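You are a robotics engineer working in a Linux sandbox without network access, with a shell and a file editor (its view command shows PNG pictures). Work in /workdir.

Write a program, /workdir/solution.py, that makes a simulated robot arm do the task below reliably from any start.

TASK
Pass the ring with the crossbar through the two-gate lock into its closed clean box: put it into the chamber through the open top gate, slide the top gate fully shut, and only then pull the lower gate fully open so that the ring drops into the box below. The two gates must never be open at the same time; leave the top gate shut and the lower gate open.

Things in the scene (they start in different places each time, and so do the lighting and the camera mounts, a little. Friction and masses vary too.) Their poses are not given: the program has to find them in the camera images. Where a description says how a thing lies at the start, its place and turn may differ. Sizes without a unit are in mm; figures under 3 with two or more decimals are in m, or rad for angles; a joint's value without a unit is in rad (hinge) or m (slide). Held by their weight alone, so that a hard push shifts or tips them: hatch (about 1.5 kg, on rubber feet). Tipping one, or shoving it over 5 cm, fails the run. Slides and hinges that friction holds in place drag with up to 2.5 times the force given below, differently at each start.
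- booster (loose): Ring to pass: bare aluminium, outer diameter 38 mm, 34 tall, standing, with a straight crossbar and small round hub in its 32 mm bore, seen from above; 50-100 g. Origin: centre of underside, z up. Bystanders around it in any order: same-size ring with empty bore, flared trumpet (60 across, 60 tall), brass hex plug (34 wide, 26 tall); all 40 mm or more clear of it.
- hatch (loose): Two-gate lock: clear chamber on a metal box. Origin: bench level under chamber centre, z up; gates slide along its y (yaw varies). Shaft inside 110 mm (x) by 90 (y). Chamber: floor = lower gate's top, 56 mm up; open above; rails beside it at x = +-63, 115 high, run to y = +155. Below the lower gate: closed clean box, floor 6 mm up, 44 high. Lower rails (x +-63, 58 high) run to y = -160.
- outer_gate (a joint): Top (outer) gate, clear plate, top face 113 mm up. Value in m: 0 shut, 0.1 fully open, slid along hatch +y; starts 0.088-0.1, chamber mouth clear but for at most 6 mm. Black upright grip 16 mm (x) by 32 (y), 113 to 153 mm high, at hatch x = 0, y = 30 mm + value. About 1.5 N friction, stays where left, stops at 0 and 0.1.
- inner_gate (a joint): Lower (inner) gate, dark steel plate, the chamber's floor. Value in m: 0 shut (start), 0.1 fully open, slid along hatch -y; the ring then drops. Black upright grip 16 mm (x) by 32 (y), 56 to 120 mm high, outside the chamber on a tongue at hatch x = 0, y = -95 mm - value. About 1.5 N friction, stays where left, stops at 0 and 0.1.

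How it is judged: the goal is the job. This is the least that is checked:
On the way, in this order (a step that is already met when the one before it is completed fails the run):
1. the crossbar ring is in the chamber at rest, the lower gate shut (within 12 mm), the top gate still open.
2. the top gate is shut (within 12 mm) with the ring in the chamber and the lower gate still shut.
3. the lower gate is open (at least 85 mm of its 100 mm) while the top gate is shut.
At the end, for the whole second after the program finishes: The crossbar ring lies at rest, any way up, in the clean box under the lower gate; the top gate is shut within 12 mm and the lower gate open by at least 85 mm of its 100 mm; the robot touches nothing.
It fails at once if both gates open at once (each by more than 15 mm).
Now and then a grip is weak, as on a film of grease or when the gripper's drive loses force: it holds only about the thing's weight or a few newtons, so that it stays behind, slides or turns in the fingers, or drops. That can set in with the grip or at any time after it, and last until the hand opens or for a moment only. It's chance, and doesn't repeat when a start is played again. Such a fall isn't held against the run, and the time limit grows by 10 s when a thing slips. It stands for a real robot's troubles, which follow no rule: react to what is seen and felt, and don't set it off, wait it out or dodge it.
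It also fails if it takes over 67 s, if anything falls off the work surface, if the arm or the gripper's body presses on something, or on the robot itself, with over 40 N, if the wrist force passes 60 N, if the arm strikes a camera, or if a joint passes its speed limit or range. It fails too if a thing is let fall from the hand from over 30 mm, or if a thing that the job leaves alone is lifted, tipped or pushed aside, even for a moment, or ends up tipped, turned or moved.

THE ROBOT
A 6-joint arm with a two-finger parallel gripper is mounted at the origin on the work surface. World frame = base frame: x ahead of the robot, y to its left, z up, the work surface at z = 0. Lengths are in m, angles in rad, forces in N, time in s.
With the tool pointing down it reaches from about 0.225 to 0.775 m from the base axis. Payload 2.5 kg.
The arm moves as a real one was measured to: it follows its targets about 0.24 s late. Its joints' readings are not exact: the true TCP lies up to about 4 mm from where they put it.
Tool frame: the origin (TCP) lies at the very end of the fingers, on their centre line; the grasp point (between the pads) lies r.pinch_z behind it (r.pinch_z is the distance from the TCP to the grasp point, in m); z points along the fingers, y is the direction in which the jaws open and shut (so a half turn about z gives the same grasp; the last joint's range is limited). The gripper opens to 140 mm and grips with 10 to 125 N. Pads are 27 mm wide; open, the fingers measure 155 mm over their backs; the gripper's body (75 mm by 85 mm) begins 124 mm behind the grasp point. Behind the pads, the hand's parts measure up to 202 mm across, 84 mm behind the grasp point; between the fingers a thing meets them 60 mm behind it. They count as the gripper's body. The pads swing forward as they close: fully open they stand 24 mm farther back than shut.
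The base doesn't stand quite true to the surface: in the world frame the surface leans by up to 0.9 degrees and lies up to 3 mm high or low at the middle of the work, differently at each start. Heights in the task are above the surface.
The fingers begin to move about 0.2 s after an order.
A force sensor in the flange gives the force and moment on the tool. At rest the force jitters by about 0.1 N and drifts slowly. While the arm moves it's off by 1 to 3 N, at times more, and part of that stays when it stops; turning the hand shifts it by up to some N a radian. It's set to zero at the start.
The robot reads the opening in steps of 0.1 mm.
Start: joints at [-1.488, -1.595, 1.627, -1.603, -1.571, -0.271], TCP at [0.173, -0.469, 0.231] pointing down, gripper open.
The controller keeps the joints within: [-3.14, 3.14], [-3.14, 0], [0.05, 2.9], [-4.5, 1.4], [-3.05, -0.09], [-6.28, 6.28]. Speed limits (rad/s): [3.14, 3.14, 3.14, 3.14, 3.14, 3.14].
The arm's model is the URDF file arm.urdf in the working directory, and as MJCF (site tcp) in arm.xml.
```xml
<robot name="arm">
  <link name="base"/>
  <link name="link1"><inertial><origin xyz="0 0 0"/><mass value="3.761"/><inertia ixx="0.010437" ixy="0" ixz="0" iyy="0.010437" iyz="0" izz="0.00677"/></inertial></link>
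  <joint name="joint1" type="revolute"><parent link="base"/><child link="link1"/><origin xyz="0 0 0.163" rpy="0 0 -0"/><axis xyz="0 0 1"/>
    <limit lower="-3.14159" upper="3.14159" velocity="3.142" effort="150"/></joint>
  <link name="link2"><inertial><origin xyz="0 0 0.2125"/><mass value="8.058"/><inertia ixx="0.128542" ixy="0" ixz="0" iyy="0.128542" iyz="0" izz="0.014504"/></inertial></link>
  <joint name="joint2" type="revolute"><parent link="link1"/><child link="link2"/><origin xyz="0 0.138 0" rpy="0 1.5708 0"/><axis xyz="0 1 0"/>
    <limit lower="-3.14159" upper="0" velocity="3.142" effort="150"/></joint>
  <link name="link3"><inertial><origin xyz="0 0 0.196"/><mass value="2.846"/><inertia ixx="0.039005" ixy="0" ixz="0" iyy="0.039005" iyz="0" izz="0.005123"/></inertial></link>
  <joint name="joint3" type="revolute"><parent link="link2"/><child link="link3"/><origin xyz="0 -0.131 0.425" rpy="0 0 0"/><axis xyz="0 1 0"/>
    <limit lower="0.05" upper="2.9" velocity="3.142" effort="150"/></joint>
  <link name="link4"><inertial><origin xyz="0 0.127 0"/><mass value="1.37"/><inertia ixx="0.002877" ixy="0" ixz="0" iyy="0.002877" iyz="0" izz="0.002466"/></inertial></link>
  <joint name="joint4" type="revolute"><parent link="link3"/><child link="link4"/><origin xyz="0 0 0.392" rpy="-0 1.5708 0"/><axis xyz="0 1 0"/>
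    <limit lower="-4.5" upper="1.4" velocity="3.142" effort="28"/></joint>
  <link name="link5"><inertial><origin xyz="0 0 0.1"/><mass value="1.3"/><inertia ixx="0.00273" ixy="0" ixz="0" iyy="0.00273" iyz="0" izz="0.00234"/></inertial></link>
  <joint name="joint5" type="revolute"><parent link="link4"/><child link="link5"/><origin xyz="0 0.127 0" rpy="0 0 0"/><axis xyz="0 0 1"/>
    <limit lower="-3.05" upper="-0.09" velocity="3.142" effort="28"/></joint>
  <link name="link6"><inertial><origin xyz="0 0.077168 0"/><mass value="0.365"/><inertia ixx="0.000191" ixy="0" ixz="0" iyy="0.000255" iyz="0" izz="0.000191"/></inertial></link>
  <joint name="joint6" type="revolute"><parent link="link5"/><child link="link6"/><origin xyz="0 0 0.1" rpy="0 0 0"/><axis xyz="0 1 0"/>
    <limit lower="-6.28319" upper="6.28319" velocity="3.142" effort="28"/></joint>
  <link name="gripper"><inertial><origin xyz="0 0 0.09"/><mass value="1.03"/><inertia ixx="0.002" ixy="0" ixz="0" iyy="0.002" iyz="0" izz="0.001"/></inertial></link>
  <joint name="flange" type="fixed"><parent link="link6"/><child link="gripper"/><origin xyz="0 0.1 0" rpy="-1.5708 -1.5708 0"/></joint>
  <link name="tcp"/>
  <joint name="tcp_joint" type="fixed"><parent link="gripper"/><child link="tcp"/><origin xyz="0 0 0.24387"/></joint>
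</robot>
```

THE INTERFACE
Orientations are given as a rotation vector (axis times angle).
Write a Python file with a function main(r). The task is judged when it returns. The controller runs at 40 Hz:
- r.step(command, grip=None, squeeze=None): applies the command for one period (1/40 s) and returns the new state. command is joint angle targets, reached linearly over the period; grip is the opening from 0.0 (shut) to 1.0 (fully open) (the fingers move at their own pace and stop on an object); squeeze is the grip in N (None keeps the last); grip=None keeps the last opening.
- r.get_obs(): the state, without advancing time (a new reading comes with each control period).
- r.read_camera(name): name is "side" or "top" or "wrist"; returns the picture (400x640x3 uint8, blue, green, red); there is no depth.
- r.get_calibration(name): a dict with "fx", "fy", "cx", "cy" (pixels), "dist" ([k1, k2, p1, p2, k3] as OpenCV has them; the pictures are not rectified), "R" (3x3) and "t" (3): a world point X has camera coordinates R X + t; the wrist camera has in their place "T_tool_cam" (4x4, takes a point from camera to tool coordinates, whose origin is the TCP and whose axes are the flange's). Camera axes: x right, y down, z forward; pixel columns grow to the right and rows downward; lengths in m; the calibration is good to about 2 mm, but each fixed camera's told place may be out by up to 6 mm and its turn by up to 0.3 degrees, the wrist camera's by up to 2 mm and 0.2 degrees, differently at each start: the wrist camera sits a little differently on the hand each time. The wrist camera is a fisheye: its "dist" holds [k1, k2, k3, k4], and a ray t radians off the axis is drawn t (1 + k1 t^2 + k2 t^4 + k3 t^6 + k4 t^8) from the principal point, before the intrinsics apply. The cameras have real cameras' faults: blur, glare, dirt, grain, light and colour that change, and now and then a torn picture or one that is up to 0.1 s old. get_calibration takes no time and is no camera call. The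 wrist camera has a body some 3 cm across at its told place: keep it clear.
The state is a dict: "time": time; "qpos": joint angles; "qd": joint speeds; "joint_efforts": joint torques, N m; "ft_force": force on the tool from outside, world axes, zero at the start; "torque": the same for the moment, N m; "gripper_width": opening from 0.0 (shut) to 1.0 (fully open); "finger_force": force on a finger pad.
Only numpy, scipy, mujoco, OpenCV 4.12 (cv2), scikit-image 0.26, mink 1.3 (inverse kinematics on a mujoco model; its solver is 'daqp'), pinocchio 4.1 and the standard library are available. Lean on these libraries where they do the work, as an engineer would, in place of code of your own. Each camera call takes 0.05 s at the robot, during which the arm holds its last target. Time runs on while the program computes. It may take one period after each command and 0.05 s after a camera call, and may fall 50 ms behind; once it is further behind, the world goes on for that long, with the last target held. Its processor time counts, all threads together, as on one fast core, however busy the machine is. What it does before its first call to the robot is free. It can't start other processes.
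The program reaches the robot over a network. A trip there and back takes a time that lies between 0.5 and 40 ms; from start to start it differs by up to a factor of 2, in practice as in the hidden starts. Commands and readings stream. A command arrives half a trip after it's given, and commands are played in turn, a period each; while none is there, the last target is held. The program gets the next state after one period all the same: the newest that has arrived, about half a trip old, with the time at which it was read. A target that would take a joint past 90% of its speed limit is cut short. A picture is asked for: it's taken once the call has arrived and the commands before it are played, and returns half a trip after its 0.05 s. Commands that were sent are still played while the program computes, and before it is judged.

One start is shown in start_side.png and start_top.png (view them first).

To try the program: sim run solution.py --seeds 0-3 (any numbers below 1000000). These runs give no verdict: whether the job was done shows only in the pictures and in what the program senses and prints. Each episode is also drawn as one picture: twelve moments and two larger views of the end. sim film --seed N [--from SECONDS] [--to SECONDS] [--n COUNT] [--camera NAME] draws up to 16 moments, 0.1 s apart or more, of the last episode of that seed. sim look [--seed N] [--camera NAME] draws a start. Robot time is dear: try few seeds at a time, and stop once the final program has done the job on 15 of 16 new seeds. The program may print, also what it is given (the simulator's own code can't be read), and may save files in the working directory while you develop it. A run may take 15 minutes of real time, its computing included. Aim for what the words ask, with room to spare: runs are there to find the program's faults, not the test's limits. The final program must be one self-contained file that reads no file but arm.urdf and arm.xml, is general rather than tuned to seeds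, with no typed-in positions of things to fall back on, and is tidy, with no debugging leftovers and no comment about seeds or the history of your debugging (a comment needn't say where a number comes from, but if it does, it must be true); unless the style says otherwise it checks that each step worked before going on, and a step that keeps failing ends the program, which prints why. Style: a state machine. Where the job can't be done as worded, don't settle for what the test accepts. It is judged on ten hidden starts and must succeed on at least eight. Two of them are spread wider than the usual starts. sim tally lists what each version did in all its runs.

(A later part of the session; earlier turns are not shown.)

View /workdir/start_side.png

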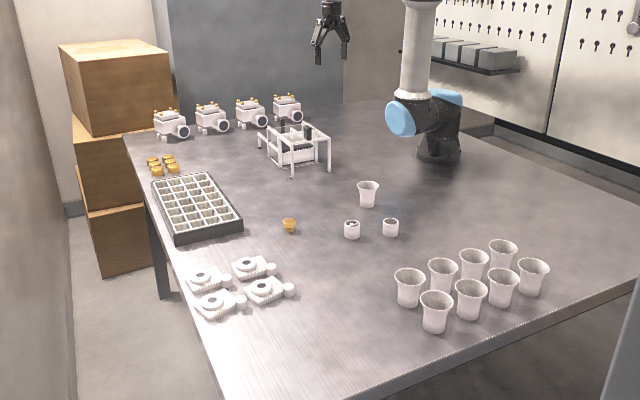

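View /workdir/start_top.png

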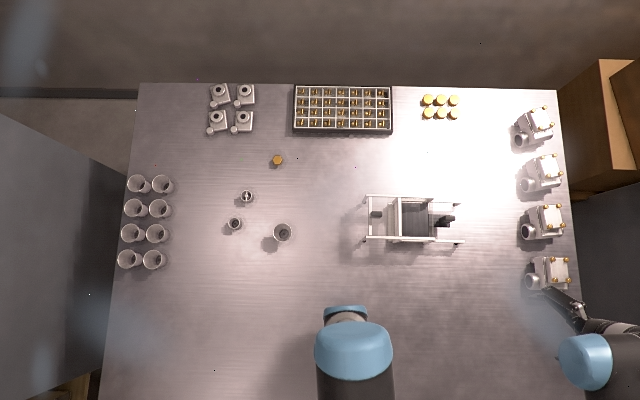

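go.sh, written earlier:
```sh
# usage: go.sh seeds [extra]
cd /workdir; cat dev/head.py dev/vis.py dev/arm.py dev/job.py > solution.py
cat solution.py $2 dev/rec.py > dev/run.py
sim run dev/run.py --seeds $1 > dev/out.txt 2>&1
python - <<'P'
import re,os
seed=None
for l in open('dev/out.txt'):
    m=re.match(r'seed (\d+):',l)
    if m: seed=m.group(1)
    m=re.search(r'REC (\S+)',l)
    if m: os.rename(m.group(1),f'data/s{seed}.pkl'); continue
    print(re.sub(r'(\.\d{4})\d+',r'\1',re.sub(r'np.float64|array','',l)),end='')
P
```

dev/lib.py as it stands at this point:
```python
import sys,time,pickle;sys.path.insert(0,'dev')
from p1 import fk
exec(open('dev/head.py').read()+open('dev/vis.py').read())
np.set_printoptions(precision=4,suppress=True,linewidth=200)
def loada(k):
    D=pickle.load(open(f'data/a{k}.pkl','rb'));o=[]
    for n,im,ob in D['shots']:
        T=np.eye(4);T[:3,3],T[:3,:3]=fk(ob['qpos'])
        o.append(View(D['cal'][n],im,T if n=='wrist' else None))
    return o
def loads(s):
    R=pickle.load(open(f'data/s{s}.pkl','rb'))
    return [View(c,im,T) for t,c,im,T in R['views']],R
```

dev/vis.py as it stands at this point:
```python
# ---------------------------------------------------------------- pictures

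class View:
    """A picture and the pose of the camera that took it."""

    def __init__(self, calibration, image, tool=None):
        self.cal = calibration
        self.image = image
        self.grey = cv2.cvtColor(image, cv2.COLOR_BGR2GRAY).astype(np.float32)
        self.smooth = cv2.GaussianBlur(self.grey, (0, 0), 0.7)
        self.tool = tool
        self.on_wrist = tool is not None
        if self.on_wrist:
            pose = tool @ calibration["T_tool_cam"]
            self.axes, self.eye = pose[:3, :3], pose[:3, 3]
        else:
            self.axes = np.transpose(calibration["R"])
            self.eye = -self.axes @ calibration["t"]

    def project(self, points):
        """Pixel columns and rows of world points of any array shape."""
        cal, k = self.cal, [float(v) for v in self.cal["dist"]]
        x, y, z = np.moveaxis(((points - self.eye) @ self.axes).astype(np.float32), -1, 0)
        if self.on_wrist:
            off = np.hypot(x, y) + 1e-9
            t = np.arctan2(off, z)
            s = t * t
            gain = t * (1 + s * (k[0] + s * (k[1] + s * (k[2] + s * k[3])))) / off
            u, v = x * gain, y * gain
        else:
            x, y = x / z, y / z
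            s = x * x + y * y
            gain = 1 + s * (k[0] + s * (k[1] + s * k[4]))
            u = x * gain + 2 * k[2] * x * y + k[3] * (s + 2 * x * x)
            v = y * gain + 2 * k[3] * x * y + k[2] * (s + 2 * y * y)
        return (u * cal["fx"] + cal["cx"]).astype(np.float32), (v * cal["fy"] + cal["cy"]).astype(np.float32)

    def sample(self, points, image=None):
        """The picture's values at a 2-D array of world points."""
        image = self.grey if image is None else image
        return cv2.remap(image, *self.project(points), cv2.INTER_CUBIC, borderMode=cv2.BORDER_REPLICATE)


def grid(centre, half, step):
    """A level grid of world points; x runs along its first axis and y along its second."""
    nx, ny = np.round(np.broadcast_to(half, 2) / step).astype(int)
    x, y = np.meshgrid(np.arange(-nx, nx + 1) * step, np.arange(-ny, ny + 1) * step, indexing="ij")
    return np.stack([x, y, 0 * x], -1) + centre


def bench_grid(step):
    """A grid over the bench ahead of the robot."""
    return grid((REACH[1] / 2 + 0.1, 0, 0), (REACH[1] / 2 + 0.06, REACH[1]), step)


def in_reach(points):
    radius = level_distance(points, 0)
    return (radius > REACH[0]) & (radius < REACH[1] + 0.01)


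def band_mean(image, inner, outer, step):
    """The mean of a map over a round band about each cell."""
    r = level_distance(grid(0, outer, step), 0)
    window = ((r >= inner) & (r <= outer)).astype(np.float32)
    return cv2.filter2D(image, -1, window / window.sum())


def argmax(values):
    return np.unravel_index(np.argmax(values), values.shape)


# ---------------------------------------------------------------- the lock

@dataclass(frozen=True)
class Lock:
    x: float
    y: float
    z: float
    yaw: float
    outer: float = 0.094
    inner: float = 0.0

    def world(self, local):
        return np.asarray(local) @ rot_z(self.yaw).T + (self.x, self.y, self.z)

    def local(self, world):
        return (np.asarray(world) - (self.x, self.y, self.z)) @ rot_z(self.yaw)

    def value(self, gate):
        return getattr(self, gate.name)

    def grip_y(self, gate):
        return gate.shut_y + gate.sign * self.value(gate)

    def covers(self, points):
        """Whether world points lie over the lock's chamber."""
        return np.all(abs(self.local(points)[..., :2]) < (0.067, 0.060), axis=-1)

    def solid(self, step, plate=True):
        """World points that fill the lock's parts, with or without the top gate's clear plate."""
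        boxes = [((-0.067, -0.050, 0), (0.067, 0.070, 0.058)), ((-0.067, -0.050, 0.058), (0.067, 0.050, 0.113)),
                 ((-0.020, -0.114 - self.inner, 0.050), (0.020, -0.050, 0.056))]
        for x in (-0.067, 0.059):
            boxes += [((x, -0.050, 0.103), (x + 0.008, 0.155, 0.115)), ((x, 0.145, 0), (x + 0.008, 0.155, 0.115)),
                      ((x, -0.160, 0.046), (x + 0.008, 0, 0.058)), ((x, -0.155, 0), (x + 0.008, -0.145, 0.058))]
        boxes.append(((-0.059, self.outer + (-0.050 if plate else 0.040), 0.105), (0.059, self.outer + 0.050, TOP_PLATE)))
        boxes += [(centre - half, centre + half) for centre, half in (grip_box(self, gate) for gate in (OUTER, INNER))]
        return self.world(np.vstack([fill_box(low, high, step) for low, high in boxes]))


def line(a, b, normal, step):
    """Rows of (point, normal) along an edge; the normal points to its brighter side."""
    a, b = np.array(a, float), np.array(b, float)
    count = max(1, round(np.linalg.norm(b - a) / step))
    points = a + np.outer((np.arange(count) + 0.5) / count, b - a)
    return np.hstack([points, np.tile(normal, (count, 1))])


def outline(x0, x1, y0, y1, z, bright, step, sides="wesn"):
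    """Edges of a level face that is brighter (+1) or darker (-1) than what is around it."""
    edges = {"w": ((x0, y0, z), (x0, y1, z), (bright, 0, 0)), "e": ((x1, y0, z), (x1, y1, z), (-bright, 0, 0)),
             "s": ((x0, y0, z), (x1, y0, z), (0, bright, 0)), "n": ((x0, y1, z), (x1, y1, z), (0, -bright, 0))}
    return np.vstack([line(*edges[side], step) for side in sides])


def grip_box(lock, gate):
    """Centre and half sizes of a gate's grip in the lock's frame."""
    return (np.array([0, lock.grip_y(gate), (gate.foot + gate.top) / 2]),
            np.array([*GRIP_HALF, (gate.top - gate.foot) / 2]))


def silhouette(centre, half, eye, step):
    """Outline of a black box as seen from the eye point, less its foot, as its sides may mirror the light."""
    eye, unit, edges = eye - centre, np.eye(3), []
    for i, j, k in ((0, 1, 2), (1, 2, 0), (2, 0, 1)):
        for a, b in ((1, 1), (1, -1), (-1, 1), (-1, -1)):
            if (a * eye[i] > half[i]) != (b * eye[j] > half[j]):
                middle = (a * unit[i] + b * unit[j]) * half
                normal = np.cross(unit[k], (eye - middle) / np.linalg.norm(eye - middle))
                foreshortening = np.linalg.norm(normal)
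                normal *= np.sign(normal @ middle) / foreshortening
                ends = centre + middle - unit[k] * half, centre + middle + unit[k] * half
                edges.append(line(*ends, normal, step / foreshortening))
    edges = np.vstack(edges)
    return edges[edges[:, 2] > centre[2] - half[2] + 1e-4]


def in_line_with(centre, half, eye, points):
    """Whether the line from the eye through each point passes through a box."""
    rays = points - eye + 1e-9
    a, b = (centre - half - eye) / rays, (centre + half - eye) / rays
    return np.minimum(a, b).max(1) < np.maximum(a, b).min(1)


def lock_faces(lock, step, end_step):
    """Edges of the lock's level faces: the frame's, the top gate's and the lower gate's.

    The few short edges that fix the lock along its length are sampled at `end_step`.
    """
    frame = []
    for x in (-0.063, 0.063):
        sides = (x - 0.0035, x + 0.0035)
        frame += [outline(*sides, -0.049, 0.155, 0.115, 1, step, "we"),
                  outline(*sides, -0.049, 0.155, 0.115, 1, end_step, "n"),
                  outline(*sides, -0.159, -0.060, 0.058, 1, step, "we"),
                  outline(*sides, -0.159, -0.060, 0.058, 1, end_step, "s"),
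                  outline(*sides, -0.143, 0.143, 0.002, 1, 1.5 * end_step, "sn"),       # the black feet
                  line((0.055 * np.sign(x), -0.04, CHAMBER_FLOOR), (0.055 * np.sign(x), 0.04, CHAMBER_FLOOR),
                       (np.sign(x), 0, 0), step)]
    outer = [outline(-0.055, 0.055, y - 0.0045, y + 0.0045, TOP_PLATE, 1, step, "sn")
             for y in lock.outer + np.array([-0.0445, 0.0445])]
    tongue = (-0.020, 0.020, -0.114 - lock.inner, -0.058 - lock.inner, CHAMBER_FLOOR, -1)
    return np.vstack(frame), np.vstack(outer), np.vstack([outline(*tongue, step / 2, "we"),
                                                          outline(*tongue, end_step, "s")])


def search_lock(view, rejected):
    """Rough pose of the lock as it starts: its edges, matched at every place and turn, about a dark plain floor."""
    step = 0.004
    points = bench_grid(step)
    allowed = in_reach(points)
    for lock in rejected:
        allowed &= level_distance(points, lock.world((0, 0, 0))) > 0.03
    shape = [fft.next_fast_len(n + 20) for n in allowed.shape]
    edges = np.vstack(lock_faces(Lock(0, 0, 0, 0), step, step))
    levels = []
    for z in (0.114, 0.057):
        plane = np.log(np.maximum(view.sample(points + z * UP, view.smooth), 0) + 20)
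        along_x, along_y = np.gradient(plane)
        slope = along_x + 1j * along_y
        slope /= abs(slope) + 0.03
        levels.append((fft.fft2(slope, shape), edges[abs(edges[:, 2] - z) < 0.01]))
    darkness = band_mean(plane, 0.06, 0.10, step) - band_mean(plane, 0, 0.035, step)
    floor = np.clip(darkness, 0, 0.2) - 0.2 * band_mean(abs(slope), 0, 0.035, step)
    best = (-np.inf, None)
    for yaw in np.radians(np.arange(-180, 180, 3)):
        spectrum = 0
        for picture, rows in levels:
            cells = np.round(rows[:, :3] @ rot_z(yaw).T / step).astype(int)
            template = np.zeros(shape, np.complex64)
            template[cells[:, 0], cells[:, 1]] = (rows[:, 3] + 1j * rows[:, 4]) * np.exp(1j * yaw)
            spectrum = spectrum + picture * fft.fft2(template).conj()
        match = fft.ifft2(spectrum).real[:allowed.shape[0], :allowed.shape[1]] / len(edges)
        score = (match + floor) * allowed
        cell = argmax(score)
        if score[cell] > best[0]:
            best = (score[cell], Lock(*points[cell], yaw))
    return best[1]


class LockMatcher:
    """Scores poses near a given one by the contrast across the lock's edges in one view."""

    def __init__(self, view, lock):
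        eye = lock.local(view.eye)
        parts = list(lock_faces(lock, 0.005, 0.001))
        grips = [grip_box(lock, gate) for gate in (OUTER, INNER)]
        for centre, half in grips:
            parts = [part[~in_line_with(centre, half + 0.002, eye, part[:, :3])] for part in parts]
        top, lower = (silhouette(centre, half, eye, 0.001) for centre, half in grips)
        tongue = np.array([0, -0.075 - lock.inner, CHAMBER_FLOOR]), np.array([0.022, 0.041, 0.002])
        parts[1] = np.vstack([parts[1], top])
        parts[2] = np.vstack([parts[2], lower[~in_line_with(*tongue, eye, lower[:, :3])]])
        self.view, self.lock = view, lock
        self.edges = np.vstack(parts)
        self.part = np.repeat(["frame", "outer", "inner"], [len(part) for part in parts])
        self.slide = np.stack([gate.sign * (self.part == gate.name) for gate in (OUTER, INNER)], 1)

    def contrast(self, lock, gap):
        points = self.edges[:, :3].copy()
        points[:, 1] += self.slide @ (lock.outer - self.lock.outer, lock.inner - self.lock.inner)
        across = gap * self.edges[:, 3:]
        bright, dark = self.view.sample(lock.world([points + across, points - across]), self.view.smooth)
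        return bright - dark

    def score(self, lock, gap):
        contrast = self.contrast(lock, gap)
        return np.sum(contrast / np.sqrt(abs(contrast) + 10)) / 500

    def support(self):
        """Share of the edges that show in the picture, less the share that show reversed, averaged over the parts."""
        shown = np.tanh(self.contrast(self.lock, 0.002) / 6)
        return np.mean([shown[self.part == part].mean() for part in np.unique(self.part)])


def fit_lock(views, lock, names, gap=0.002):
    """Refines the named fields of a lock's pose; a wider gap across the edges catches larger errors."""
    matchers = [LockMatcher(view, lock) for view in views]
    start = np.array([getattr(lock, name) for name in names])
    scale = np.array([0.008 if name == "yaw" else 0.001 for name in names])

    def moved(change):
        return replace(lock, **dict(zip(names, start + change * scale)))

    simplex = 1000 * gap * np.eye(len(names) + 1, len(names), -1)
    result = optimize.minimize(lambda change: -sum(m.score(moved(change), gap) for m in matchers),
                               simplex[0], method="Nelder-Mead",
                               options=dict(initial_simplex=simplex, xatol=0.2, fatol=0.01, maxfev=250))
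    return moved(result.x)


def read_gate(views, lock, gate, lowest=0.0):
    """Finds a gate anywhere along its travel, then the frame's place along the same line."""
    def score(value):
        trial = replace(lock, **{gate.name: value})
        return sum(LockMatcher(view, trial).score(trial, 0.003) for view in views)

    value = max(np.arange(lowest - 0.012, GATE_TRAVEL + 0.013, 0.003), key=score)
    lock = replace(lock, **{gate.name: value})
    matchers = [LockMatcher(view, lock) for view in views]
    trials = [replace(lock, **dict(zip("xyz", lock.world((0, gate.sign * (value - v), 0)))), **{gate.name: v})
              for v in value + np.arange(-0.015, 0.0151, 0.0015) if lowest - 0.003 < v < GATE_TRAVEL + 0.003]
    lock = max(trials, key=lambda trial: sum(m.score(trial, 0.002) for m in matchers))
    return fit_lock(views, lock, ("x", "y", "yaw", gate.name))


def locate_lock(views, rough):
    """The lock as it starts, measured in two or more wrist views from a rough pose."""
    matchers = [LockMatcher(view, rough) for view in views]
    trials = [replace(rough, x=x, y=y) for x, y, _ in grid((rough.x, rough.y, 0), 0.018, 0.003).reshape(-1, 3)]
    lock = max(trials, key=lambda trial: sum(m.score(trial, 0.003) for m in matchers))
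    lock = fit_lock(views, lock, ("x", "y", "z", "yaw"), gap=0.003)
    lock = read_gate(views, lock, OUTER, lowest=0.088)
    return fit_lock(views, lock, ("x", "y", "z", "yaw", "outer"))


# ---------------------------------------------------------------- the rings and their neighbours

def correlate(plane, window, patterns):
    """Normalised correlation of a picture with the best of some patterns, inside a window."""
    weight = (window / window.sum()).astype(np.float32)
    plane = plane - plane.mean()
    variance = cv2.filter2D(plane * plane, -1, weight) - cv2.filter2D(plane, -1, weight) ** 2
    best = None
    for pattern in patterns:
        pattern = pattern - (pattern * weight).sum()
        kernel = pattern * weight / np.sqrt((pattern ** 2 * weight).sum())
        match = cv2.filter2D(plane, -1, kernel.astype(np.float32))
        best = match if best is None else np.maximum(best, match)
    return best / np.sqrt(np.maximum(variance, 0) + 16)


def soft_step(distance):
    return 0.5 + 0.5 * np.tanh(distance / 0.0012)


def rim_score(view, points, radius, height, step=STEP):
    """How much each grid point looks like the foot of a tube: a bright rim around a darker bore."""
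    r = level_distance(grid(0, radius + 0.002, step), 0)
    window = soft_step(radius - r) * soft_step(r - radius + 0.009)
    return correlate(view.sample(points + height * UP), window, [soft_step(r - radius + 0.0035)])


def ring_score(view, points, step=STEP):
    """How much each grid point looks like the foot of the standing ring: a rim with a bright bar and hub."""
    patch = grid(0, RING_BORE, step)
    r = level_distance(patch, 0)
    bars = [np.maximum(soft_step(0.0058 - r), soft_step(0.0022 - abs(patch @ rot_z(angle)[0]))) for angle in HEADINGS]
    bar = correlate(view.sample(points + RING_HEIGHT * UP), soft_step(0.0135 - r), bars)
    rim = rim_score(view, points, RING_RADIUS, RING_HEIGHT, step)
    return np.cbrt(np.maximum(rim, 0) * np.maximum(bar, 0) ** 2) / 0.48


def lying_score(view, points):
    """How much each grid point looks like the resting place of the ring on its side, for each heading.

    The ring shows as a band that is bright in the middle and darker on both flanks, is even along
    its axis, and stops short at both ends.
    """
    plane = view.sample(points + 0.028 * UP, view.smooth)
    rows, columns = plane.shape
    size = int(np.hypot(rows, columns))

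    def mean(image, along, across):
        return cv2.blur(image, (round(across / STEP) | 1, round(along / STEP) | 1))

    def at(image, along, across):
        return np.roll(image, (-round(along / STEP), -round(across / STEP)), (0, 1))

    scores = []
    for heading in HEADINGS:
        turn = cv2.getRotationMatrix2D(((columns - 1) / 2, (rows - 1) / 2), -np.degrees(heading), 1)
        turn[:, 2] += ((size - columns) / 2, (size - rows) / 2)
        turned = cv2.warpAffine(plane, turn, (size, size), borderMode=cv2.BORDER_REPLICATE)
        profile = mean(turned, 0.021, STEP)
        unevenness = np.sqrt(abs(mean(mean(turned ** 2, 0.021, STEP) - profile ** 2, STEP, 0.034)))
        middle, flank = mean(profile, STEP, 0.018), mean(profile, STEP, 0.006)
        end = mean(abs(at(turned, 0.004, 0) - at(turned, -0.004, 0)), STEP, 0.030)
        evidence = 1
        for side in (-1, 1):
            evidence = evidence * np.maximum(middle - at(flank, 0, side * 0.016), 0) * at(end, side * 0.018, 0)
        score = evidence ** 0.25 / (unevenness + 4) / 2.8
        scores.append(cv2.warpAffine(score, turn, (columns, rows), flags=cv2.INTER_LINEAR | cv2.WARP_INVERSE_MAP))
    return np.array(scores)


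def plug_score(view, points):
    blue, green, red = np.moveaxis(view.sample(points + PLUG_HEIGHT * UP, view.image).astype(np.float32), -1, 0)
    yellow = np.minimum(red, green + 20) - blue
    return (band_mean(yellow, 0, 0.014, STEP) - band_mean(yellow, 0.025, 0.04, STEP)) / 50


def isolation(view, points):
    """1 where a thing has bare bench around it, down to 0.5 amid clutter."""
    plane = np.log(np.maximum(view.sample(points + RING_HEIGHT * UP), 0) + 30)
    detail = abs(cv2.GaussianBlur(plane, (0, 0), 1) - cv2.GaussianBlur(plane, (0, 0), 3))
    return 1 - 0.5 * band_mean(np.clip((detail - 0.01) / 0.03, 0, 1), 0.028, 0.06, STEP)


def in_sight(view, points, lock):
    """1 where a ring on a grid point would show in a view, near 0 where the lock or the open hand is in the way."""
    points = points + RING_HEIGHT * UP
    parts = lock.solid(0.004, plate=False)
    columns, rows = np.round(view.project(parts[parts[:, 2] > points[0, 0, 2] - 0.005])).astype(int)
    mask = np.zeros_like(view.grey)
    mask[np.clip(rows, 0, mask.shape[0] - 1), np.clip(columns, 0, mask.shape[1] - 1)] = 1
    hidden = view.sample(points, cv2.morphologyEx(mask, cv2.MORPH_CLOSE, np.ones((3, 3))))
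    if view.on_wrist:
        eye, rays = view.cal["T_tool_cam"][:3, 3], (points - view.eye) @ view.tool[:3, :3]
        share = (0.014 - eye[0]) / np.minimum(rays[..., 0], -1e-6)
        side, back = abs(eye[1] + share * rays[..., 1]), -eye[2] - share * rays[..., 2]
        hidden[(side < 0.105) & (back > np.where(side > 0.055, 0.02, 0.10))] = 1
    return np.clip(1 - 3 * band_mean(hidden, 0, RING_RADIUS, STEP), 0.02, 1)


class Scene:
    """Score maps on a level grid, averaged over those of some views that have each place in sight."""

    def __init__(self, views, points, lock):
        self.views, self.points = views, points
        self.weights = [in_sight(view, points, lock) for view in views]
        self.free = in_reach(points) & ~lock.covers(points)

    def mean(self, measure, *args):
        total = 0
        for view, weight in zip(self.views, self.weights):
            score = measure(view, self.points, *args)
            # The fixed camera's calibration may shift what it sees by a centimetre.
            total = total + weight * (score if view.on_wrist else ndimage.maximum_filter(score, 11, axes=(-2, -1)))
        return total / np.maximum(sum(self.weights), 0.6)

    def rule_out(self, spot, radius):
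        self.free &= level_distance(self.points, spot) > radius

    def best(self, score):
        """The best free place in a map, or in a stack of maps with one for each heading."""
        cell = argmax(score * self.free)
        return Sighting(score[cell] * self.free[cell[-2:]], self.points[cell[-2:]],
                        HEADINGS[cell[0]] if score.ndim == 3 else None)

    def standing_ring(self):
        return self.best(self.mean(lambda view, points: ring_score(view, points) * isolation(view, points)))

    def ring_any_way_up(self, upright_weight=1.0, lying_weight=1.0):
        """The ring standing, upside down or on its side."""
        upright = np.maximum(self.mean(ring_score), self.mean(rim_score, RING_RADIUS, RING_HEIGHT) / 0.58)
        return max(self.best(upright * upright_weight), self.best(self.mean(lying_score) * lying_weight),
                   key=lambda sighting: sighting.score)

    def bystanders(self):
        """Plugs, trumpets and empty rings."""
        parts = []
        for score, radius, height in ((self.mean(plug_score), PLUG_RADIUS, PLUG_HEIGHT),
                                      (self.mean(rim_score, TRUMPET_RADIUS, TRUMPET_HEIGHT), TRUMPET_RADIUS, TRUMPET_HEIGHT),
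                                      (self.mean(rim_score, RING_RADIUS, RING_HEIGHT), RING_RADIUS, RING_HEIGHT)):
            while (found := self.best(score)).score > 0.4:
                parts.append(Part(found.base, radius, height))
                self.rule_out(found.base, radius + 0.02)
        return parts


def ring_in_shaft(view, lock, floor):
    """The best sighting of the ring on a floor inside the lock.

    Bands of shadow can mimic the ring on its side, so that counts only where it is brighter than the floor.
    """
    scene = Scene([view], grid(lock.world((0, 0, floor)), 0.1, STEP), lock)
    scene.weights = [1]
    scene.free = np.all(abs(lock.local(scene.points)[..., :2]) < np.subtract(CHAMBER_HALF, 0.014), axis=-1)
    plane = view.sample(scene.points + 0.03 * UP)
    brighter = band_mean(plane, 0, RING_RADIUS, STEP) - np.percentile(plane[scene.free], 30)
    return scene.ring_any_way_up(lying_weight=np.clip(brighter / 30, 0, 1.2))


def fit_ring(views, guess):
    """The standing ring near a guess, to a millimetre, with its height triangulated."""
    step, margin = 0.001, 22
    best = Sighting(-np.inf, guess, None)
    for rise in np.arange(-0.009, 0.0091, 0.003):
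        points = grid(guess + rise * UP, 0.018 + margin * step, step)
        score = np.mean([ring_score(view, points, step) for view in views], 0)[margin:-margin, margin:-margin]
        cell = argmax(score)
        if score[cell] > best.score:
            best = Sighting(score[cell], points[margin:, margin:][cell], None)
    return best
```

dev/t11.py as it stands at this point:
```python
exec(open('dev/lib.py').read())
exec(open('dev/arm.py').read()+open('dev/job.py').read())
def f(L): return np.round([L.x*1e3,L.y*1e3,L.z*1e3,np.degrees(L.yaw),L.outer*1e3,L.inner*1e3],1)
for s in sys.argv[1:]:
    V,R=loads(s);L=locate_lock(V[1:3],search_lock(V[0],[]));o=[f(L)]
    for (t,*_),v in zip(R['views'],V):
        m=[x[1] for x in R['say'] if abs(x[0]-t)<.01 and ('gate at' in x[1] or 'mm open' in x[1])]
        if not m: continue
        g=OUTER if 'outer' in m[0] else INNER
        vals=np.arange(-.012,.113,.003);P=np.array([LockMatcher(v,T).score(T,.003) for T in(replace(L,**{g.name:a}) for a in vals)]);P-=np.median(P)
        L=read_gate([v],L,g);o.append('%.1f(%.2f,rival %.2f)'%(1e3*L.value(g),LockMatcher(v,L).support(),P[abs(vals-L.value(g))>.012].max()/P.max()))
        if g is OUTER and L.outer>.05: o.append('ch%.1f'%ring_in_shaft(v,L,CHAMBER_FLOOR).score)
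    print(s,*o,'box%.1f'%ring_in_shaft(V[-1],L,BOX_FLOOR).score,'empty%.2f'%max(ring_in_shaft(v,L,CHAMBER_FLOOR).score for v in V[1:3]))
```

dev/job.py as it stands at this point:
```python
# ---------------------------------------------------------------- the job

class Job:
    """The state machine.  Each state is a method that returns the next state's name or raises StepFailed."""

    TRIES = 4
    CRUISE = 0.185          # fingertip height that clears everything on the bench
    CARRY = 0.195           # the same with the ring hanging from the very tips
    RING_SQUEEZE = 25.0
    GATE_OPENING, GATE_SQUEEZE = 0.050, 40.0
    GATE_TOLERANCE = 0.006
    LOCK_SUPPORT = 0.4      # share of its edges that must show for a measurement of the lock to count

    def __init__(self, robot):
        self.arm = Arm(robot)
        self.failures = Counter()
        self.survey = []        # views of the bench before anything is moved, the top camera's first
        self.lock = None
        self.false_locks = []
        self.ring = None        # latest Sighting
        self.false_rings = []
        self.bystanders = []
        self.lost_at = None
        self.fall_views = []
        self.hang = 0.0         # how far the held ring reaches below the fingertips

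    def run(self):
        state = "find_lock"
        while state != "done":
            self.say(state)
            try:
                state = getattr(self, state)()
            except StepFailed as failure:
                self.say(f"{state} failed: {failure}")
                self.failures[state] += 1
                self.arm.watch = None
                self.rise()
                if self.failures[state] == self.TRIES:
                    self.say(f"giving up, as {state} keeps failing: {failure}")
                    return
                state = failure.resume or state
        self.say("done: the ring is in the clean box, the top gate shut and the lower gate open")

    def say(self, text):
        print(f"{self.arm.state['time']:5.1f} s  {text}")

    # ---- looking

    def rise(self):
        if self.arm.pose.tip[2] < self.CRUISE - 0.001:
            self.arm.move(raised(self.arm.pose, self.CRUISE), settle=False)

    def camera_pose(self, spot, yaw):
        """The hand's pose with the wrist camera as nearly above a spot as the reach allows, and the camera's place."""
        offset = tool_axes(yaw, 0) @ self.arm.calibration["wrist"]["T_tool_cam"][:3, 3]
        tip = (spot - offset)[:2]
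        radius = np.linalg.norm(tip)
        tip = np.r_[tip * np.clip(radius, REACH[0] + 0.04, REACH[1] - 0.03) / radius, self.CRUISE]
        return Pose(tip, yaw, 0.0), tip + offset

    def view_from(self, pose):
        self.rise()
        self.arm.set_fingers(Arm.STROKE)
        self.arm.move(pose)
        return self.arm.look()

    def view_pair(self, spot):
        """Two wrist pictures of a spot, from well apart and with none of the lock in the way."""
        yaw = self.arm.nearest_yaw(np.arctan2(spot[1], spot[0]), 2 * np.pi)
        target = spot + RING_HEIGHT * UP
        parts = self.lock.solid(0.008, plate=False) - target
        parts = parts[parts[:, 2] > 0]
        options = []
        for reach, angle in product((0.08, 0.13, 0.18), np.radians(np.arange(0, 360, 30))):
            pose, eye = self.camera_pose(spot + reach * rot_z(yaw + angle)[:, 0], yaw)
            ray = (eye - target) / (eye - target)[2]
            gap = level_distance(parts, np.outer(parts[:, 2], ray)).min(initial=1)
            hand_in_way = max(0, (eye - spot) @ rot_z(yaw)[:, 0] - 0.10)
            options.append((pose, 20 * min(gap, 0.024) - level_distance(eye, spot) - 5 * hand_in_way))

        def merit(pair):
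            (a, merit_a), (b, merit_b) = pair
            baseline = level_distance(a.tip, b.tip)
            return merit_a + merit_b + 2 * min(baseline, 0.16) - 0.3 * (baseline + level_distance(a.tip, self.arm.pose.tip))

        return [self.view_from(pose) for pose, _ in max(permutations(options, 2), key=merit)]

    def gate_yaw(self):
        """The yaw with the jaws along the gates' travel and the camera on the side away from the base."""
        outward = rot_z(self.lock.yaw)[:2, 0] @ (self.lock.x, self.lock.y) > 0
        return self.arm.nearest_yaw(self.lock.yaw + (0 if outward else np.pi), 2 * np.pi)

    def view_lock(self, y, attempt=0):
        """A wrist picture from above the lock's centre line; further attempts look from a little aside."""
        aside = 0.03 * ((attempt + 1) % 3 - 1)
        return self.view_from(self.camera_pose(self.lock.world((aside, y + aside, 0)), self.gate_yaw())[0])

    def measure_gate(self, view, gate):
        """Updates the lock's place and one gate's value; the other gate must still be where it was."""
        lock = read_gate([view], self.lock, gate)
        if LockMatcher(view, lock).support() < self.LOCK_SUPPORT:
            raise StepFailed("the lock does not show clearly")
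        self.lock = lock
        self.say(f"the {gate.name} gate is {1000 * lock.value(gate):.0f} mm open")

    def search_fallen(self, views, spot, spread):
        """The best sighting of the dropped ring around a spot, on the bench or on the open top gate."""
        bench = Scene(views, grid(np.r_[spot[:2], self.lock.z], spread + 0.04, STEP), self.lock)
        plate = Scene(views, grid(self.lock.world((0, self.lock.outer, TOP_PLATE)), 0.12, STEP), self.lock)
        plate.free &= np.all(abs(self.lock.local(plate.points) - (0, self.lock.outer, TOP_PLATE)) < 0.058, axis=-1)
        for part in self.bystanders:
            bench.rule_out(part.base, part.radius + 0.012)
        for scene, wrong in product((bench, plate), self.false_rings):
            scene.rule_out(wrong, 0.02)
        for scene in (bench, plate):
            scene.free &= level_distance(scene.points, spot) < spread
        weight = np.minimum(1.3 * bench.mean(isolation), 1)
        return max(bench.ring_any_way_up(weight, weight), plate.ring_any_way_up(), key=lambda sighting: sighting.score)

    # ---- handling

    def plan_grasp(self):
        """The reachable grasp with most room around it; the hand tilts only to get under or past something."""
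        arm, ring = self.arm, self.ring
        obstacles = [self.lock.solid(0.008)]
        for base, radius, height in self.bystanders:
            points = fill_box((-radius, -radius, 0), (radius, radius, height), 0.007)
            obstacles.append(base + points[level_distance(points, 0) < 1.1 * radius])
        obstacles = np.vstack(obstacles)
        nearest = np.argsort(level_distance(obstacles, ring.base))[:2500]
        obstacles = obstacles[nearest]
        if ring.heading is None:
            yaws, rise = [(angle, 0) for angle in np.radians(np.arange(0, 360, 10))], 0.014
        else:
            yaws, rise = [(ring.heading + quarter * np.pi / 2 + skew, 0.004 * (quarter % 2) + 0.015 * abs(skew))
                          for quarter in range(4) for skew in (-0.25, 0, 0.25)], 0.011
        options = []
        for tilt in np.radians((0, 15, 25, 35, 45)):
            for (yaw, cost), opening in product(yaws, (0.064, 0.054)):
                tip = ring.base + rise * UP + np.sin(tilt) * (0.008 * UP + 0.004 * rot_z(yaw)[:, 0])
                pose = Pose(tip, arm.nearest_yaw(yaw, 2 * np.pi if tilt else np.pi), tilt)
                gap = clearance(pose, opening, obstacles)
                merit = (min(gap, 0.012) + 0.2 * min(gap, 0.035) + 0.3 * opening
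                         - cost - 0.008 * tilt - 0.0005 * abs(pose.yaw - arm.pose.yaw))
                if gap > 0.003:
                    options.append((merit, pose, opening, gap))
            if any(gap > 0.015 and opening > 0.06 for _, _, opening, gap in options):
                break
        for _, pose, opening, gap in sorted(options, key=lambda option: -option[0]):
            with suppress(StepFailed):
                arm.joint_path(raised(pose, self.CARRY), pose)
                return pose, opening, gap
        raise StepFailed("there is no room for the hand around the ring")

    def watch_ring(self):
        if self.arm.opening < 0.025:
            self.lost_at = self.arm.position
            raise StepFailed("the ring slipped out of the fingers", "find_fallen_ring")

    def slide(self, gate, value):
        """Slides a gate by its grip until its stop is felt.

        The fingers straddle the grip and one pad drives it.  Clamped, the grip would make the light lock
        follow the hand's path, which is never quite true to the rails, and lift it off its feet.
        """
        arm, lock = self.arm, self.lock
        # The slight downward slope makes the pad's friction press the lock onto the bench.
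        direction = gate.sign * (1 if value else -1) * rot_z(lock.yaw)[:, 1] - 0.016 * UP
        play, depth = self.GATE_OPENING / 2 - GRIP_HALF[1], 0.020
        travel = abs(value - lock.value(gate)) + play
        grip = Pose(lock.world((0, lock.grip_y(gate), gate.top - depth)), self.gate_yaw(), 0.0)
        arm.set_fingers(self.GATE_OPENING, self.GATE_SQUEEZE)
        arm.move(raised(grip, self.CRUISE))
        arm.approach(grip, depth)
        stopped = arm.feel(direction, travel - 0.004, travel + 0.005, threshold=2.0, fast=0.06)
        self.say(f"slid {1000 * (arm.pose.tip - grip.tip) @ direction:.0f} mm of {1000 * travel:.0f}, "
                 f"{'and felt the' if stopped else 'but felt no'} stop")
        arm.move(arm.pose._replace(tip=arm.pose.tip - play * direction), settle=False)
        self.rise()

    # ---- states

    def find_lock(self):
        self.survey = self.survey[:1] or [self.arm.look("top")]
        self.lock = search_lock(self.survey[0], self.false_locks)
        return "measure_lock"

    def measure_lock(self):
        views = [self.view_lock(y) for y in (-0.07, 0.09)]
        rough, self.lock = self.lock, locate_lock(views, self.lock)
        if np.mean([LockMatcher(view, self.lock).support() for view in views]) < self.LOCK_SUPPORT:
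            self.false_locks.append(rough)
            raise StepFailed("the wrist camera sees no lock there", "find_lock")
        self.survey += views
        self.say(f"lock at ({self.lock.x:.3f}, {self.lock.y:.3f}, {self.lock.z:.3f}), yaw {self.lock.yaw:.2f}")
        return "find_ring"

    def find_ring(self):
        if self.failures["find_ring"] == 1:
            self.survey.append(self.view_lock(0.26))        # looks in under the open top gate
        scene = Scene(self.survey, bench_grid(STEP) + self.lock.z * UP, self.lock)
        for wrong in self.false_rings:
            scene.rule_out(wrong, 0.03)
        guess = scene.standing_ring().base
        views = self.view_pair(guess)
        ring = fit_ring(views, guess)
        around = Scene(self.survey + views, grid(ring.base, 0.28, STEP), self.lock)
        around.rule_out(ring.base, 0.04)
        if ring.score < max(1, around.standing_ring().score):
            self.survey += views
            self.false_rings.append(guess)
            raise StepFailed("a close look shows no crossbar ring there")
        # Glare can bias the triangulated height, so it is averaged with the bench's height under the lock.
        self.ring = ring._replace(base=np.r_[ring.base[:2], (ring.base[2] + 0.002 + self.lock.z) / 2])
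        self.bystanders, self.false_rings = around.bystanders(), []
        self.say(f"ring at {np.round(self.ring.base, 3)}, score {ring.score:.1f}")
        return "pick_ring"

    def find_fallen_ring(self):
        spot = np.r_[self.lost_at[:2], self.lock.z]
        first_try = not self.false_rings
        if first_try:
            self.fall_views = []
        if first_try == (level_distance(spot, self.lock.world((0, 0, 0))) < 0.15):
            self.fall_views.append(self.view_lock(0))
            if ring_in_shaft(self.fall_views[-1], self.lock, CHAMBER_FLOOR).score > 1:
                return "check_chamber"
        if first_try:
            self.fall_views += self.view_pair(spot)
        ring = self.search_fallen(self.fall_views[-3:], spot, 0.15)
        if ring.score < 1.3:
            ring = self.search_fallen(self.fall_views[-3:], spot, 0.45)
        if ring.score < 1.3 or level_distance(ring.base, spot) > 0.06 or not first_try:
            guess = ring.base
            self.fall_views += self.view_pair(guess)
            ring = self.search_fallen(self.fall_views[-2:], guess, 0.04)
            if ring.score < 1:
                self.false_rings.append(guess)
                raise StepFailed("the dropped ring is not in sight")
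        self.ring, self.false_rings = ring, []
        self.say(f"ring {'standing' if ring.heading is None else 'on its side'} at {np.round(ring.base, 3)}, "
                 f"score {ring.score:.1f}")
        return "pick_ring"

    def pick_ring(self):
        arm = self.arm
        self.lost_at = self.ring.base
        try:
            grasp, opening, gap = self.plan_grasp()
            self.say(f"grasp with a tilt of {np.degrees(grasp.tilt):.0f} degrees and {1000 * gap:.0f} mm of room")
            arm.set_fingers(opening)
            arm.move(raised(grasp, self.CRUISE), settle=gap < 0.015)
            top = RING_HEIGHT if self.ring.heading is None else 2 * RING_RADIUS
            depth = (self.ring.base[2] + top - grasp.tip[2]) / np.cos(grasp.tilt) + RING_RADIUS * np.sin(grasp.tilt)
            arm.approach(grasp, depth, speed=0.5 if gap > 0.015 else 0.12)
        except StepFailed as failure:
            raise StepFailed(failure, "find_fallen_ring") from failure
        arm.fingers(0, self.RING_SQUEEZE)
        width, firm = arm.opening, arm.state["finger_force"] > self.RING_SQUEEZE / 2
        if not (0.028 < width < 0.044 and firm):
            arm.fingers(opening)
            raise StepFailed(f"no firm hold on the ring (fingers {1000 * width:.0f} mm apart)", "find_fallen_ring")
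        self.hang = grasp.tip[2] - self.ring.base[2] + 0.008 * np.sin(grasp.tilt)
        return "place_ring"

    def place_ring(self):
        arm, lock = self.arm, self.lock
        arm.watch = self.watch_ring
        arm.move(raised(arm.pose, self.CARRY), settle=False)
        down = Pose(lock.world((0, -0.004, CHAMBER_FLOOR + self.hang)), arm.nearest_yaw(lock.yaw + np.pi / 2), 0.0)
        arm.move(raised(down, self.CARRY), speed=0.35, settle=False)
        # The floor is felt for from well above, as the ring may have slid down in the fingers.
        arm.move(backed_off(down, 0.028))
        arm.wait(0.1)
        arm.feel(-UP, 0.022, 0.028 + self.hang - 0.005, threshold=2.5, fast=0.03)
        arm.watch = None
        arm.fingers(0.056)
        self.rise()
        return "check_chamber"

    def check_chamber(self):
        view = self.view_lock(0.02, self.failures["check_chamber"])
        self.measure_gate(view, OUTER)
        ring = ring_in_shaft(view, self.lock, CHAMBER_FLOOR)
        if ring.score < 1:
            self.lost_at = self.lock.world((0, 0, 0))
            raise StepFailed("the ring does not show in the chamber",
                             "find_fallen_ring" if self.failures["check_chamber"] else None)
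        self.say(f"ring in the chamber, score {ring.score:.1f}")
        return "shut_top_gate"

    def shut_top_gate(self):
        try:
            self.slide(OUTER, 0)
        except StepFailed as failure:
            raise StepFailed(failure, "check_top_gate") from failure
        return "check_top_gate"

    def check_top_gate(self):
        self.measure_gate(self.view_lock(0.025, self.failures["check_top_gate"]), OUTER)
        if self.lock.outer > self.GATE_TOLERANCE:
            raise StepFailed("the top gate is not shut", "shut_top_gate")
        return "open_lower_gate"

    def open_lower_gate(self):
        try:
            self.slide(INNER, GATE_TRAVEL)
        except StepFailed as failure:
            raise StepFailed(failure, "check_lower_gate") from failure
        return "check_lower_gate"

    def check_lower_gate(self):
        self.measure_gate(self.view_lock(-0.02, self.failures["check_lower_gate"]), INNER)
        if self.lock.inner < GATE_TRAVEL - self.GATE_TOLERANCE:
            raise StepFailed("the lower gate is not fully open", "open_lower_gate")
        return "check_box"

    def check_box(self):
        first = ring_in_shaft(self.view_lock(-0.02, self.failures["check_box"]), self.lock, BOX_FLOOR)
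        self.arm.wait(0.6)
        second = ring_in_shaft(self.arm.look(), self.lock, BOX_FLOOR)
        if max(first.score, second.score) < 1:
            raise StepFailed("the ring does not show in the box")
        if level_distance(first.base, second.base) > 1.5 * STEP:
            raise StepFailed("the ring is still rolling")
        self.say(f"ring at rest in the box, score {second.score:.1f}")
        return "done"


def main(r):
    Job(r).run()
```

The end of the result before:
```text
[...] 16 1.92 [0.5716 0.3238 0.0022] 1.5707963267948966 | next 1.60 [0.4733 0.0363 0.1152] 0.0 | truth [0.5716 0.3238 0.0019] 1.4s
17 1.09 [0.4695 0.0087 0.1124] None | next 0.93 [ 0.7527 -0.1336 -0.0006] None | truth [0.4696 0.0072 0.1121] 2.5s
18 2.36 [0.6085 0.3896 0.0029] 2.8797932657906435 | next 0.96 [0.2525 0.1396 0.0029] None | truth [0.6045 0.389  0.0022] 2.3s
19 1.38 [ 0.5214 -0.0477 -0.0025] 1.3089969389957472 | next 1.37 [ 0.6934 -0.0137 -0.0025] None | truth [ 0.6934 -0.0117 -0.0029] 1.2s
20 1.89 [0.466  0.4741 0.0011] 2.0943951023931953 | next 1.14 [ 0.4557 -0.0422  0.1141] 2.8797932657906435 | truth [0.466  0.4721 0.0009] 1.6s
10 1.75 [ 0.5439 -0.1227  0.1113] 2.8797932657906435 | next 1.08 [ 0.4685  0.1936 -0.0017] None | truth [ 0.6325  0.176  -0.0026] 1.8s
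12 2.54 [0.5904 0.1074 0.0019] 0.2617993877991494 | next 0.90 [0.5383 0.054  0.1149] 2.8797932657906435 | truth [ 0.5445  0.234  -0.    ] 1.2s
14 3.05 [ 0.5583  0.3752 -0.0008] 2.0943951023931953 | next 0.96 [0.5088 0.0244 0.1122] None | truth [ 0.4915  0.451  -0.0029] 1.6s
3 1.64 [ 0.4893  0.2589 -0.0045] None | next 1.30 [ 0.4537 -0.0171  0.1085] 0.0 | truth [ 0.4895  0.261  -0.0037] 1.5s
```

```bash
cd /workdir; python - <<'E'
exec(open('dev/ed.py').read())
s=open('dev/vis.py').read()
s=between(s,"    tongue = (-0.020","def search_lock",'''    tongue = (-0.020, 0.020, -0.114 - lock.inner, -0.058 - lock.inner, CHAMBER_FLOOR, -1)
    inner = [outline(*tongue, step / 2, "we"), outline(*tongue, end_step, "s")]
    if lock.inner > 0.025:      # the plate's shoulders have come out from under the chamber
        inner += [outline(x, x + 0.030, -0.047 - lock.inner, 0, CHAMBER_FLOOR, -1, 2 * end_step, "s")
                  for x in (-0.053, 0.023)]
    return np.vstack(frame), np.vstack(outer), np.vstack(inner)


''')
s=between(s,'    """Finds a gate anywhere','    lock = replace(lock, **{gate.name: value})\n    matchers','''    """Finds a gate anywhere along its travel, favouring where it is expected, then the frame along the same line."""
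    values = np.arange(lowest - 0.012, GATE_TRAVEL + 0.013, 0.003)
    trials = [replace(lock, **{gate.name: value}) for value in values]
    scores = np.array([sum(LockMatcher(view, trial).score(trial, 0.003) for view in views) for trial in trials])
    value = values[np.argmax((scores - np.median(scores)) * np.where(abs(values - lock.value(gate)) < 0.01, 1.3, 1))]
''')
open('dev/vis.py','w').write(s)
s=open('dev/job.py').read()
s=sub(s,"(-0.07, 0.09)","(-0.07, 0.12)")
s=sub(s,'''        self.say(f"slid {1000 * (arm.pose.tip - grip.tip) @ direction:.0f} mm of {1000 * travel:.0f}, "
                 f"{'and felt the' if stopped else 'but felt no'} stop")
''','''        short = travel - (arm.pose.tip - grip.tip) @ direction
        self.lock = replace(lock, **{gate.name: abs(value - max(short, 0))})
        self.say(f"moved {1000 * (travel - short):.0f} mm of {1000 * travel:.0f} "
                 f"and felt {'the' if stopped else 'no'} stop")
''')
s=sub(s,'''        self.measure_gate(view, OUTER)
''','''        known = self.lock.outer
        self.measure_gate(view, OUTER)
        if abs(self.lock.outer - known) < 0.008:        # not knocked, so the earlier and better measurement holds
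            self.lock = replace(self.lock, outer=known)
''')
s=between(s,"    def watch_ring","    def slide",'''    def ring_lost(self, spot, reason):
        """The failure that starts a new search for the ring around a spot."""
        self.lost_at, self.fall_views = np.r_[spot[:2], self.lock.z], []
        return StepFailed(reason, "find_fallen_ring")

    def watch_ring(self):
        if self.arm.opening < 0.025:
            raise self.ring_lost(self.arm.position, "the ring slipped out of the fingers")

''')
s=sub(s,'''        spot = np.r_[self.lost_at[:2], self.lock.z]
        first_try = not self.false_rings
        if first_try:
            self.fall_views = []
        if first_try == (level_distance(spot, self.lock.world((0, 0, 0))) < 0.15):
''','''        spot, first_try = self.lost_at, not self.fall_views
        if not first_try or level_distance(spot, self.lock.world((0, 0, 0))) < 0.15:
''')
s=sub(s,"        self.ring, self.false_rings = ring, []\n","        self.ring = ring\n")
s=sub(s,"        self.lost_at = self.ring.base\n","")
s=sub(s,'raise StepFailed(failure, "find_fallen_ring") from failure','raise self.ring_lost(self.ring.base, failure) from failure')
s=between(s,"            arm.fingers(opening)\n","        self.hang =",'''            arm.fingers(opening)
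            if width < 0.01:
                self.false_rings.append(self.ring.base)
            raise self.ring_lost(self.ring.base, f"no firm hold on the ring (fingers {1000 * width:.0f} mm apart)")
        self.false_rings = []
''')
s=between(s,"            self.lost_at = self.lock.world((0, 0, 0))","        self.say(f\"ring in the chamber",'''            reason = "the ring does not show in the chamber"
            raise self.ring_lost(self.lock.world((0, 0, 0)), reason) if self.failures["check_chamber"] else StepFailed(reason)
''')
s=sub(s,'''        for scene in (bench, plate):
''','''        plate.free &= level_distance(plate.points, self.lost_at) < 0.2
        for scene in (bench, plate):
''')
s=sub(s,'''{1000 * lock.value(gate):.0f} mm open''','''{round(1000 * lock.value(gate))} mm open''')
open('dev/job.py','w').write(s)
E
cat >> dev/t11.py <<'E'
E
python dev/t11.py 0 2 16 18 19 20 21
python - <<'E'
exec(open('dev/lib.py').read())
for s,i in((1,7),(4,7),(7,7),(20,-3)):
    V,R=loads(s);L=read_gate([V[i]],replace(Lock(**R['say'][-1][2]),inner=.1),INNER);d=np.arange(-.056,-.04,.00025)
    I=V[i].sample(L.world([[(x,y-L.inner,.056) for x in(-.045,-.035,.035,.045)] for y in d])).mean(1);print(L.inner,d[np.argmin(ndimage.gaussian_filter1d(I,3,order=1))])
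E
bash dev/go.sh 22-25 dev/drop1.py | grep -vE "s  [a-z_]+$|drawn"
```

```text
0 [ 588.5 -157.9    1.   -16.8   97.     0. ] 93.7(0.76,rival 0.56) ch1.7 -0.7(0.83,rival 0.35) 100.0(0.81,rival 0.41) box2.8 empty0.90
2 [599.9 -94.7  -3.2 -14.2  96.1   0. ] 96.4(0.95,rival 0.40) ch1.7 0.8(0.92,rival 0.34) 99.9(0.91,rival 0.34) box1.7 empty0.75
16 [436.4 -60.6   2.2  -5.4  95.4   0. ] 95.5(0.95,rival 0.38) ch5.6 0.7(0.94,rival 0.25) 100.6(0.93,rival 0.88) 99.6(0.87,rival 0.78) box2.5 empty0.84
18 [497.4   4.1   2.9 -14.4  98.9   0. ] 99.3(0.87,rival 0.45) ch4.8 -0.1(0.91,rival 0.12) 99.9(0.89,rival 0.49) box1.3 empty0.76
19 [ 539.  -158.7   -2.5  -15.2   91.1    0. ] 91.0(0.94,rival 0.28) ch1.7 -0.3(0.86,rival 0.31) 100.2(0.91,rival 0.64) box1.5 empty0.78
20 [ 433.  -142.3    1.1    0.8   94.1    0. ] 93.4(0.82,rival 0.44) ch5.1 1.8(0.86,rival 0.18) 100.8(0.87,rival 0.49) box1.5 empty0.92
21 [480.3 -45.8   1.6 -14.4  97.3   0. ] 97.3(0.94,rival 0.35) ch3.1 1.8(0.92,rival 0.35) 2.0(0.91,rival 0.19) 101.7(0.90,rival 0.40) box1.7 empty0.85
0.09985847197954376 -0.049249999999999995
0.10028486357620783 -0.048999999999999995
0.10012775938556503 -0.049499999999999995
0.10085030693017764 -0.047999999999999994
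seed 22: ran (44.42 s, 2.24 s of it while the program computed)
  peaks (forces smoothed over 0.04 s; joint_speed as a share of its limit): {'wrist_N': 12.73, 'joint_speed': 0.56}
  printed:
      3.8 s  lock at (0.432, -0.091, -0.002), yaw 0.09
      7.4 s  ring at [ 0.608  0.212 -0.004], score 1.6
      7.4 s  grasp with a tilt of 0 degrees and 66 mm of room
       [harness drop after 1.08 s]
     12.8 s  place_ring failed: the ring slipped out of the fingers
     15.6 s  ring standing at [ 0.575  0.153 -0.002], score 1.6
     15.6 s  grasp with a tilt of 0 degrees and 36 mm of room
     27.3 s  the outer gate is 94 mm open
     27.3 s  ring in the chamber, score 1.8
     32.5 s  moved 101 mm of 103 and felt the stop
     34.3 s  the outer gate is 1 mm open
     39.7 s  moved 107 mm of 109 and felt the stop
     41.8 s  the inner gate is 101 mm open
     43.1 s  ring at rest in the box, score 3.5
     43.1 s  done: the ring is in the clean box, the top gate shut and the lower gate open
seed 23: ran (34.56 s, 2.29 s of it while the program computed)
  peaks (forces smoothed over 0.04 s; joint_speed as a share of its limit): {'wrist_N': 9.07, 'joint_speed': 0.56}
  printed:
      4.1 s  lock at (0.545, -0.036, 0.004), yaw -0.23
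      7.7 s  ring at [0.604 0.272 0.002], score 1.5
      7.7 s  grasp with a tilt of 0 degrees and 38 mm of room
       [harness drop after 1.97 s]
     14.5 s  place_ring failed: the ring slipped out of the fingers
     17.7 s  the outer gate is 97 mm open
     17.7 s  ring in the chamber, score 1.8
     22.8 s  moved 104 mm of 106 and felt the stop
     24.5 s  the outer gate is 1 mm open
     29.8 s  moved 106 mm of 109 and felt the stop
     31.9 s  the inner gate is 101 mm open
     33.3 s  ring at rest in the box, score 4.8
     33.3 s  done: the ring is in the clean box, the top gate shut and the lower gate open
seed 24: ran (48.27 s, 3.5 s of it while the program computed)
  peaks (forces smoothed over 0.04 s; joint_speed as a share of its limit): {'wrist_N': 8.37, 'joint_speed': 0.56}
  printed:
      4.1 s  lock at (0.623, -0.093, -0.002), yaw 0.01
      7.6 s  ring at [ 0.481  0.207 -0.002], score 1.4
      7.6 s  grasp with a tilt of 0 degrees and 35 mm of room
       [harness drop after 0.62 s]
     13.0 s  place_ring failed: the ring slipped out of the fingers
     19.2 s  ring standing at [ 0.505  0.259 -0.002], score 1.3
     19.2 s  grasp with a tilt of 0 degrees and 24 mm of room
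     31.6 s  the outer gate is 1 mm open
     31.6 s  ring in the chamber, score 1.7
     35.7 s  moved 16 mm of 10 and felt no stop
     37.5 s  the outer gate is 2 mm open
     43.4 s  moved 110 mm of 109 and felt the stop
     45.6 s  the inner gate is 99 mm open
     47.0 s  ring at rest in the box, score 4.0
     47.0 s  done: the ring is in the clean box, the top gate shut and the lower gate open
seed 25: ran (48.15 s, 3.57 s of it while the program computed)
  peaks (forces smoothed over 0.04 s; joint_speed as a share of its limit): {'wrist_N': 12.3, 'joint_speed': 0.57}
  printed:
      4.0 s  lock at (0.437, -0.104, 0.001), yaw -0.08
      8.3 s  ring at [0.344 0.294 0.   ], score 1.7
      8.3 s  grasp with a tilt of 0 degrees and 109 mm of room
       [harness drop after 0.73 s]
     13.8 s  place_ring failed: the ring slipped out of the fingers
     18.8 s  ring standing at [0.298 0.355 0.001], score 1.5
     18.8 s  grasp with a tilt of 0 degrees and 179 mm of room
     30.7 s  the outer gate is 89 mm open
     30.7 s  ring in the chamber, score 1.7
     35.9 s  moved 97 mm of 98 and felt the stop
     37.7 s  the outer gate is 2 mm open
     43.3 s  moved 108 mm of 109 and felt the stop
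     45.5 s  the inner gate is 100 mm open
     46.9 s  ring at rest in the box, score 2.2
     46.9 s  done: the ring is in the clean box, the top gate shut and the lower gate open
4 run
```

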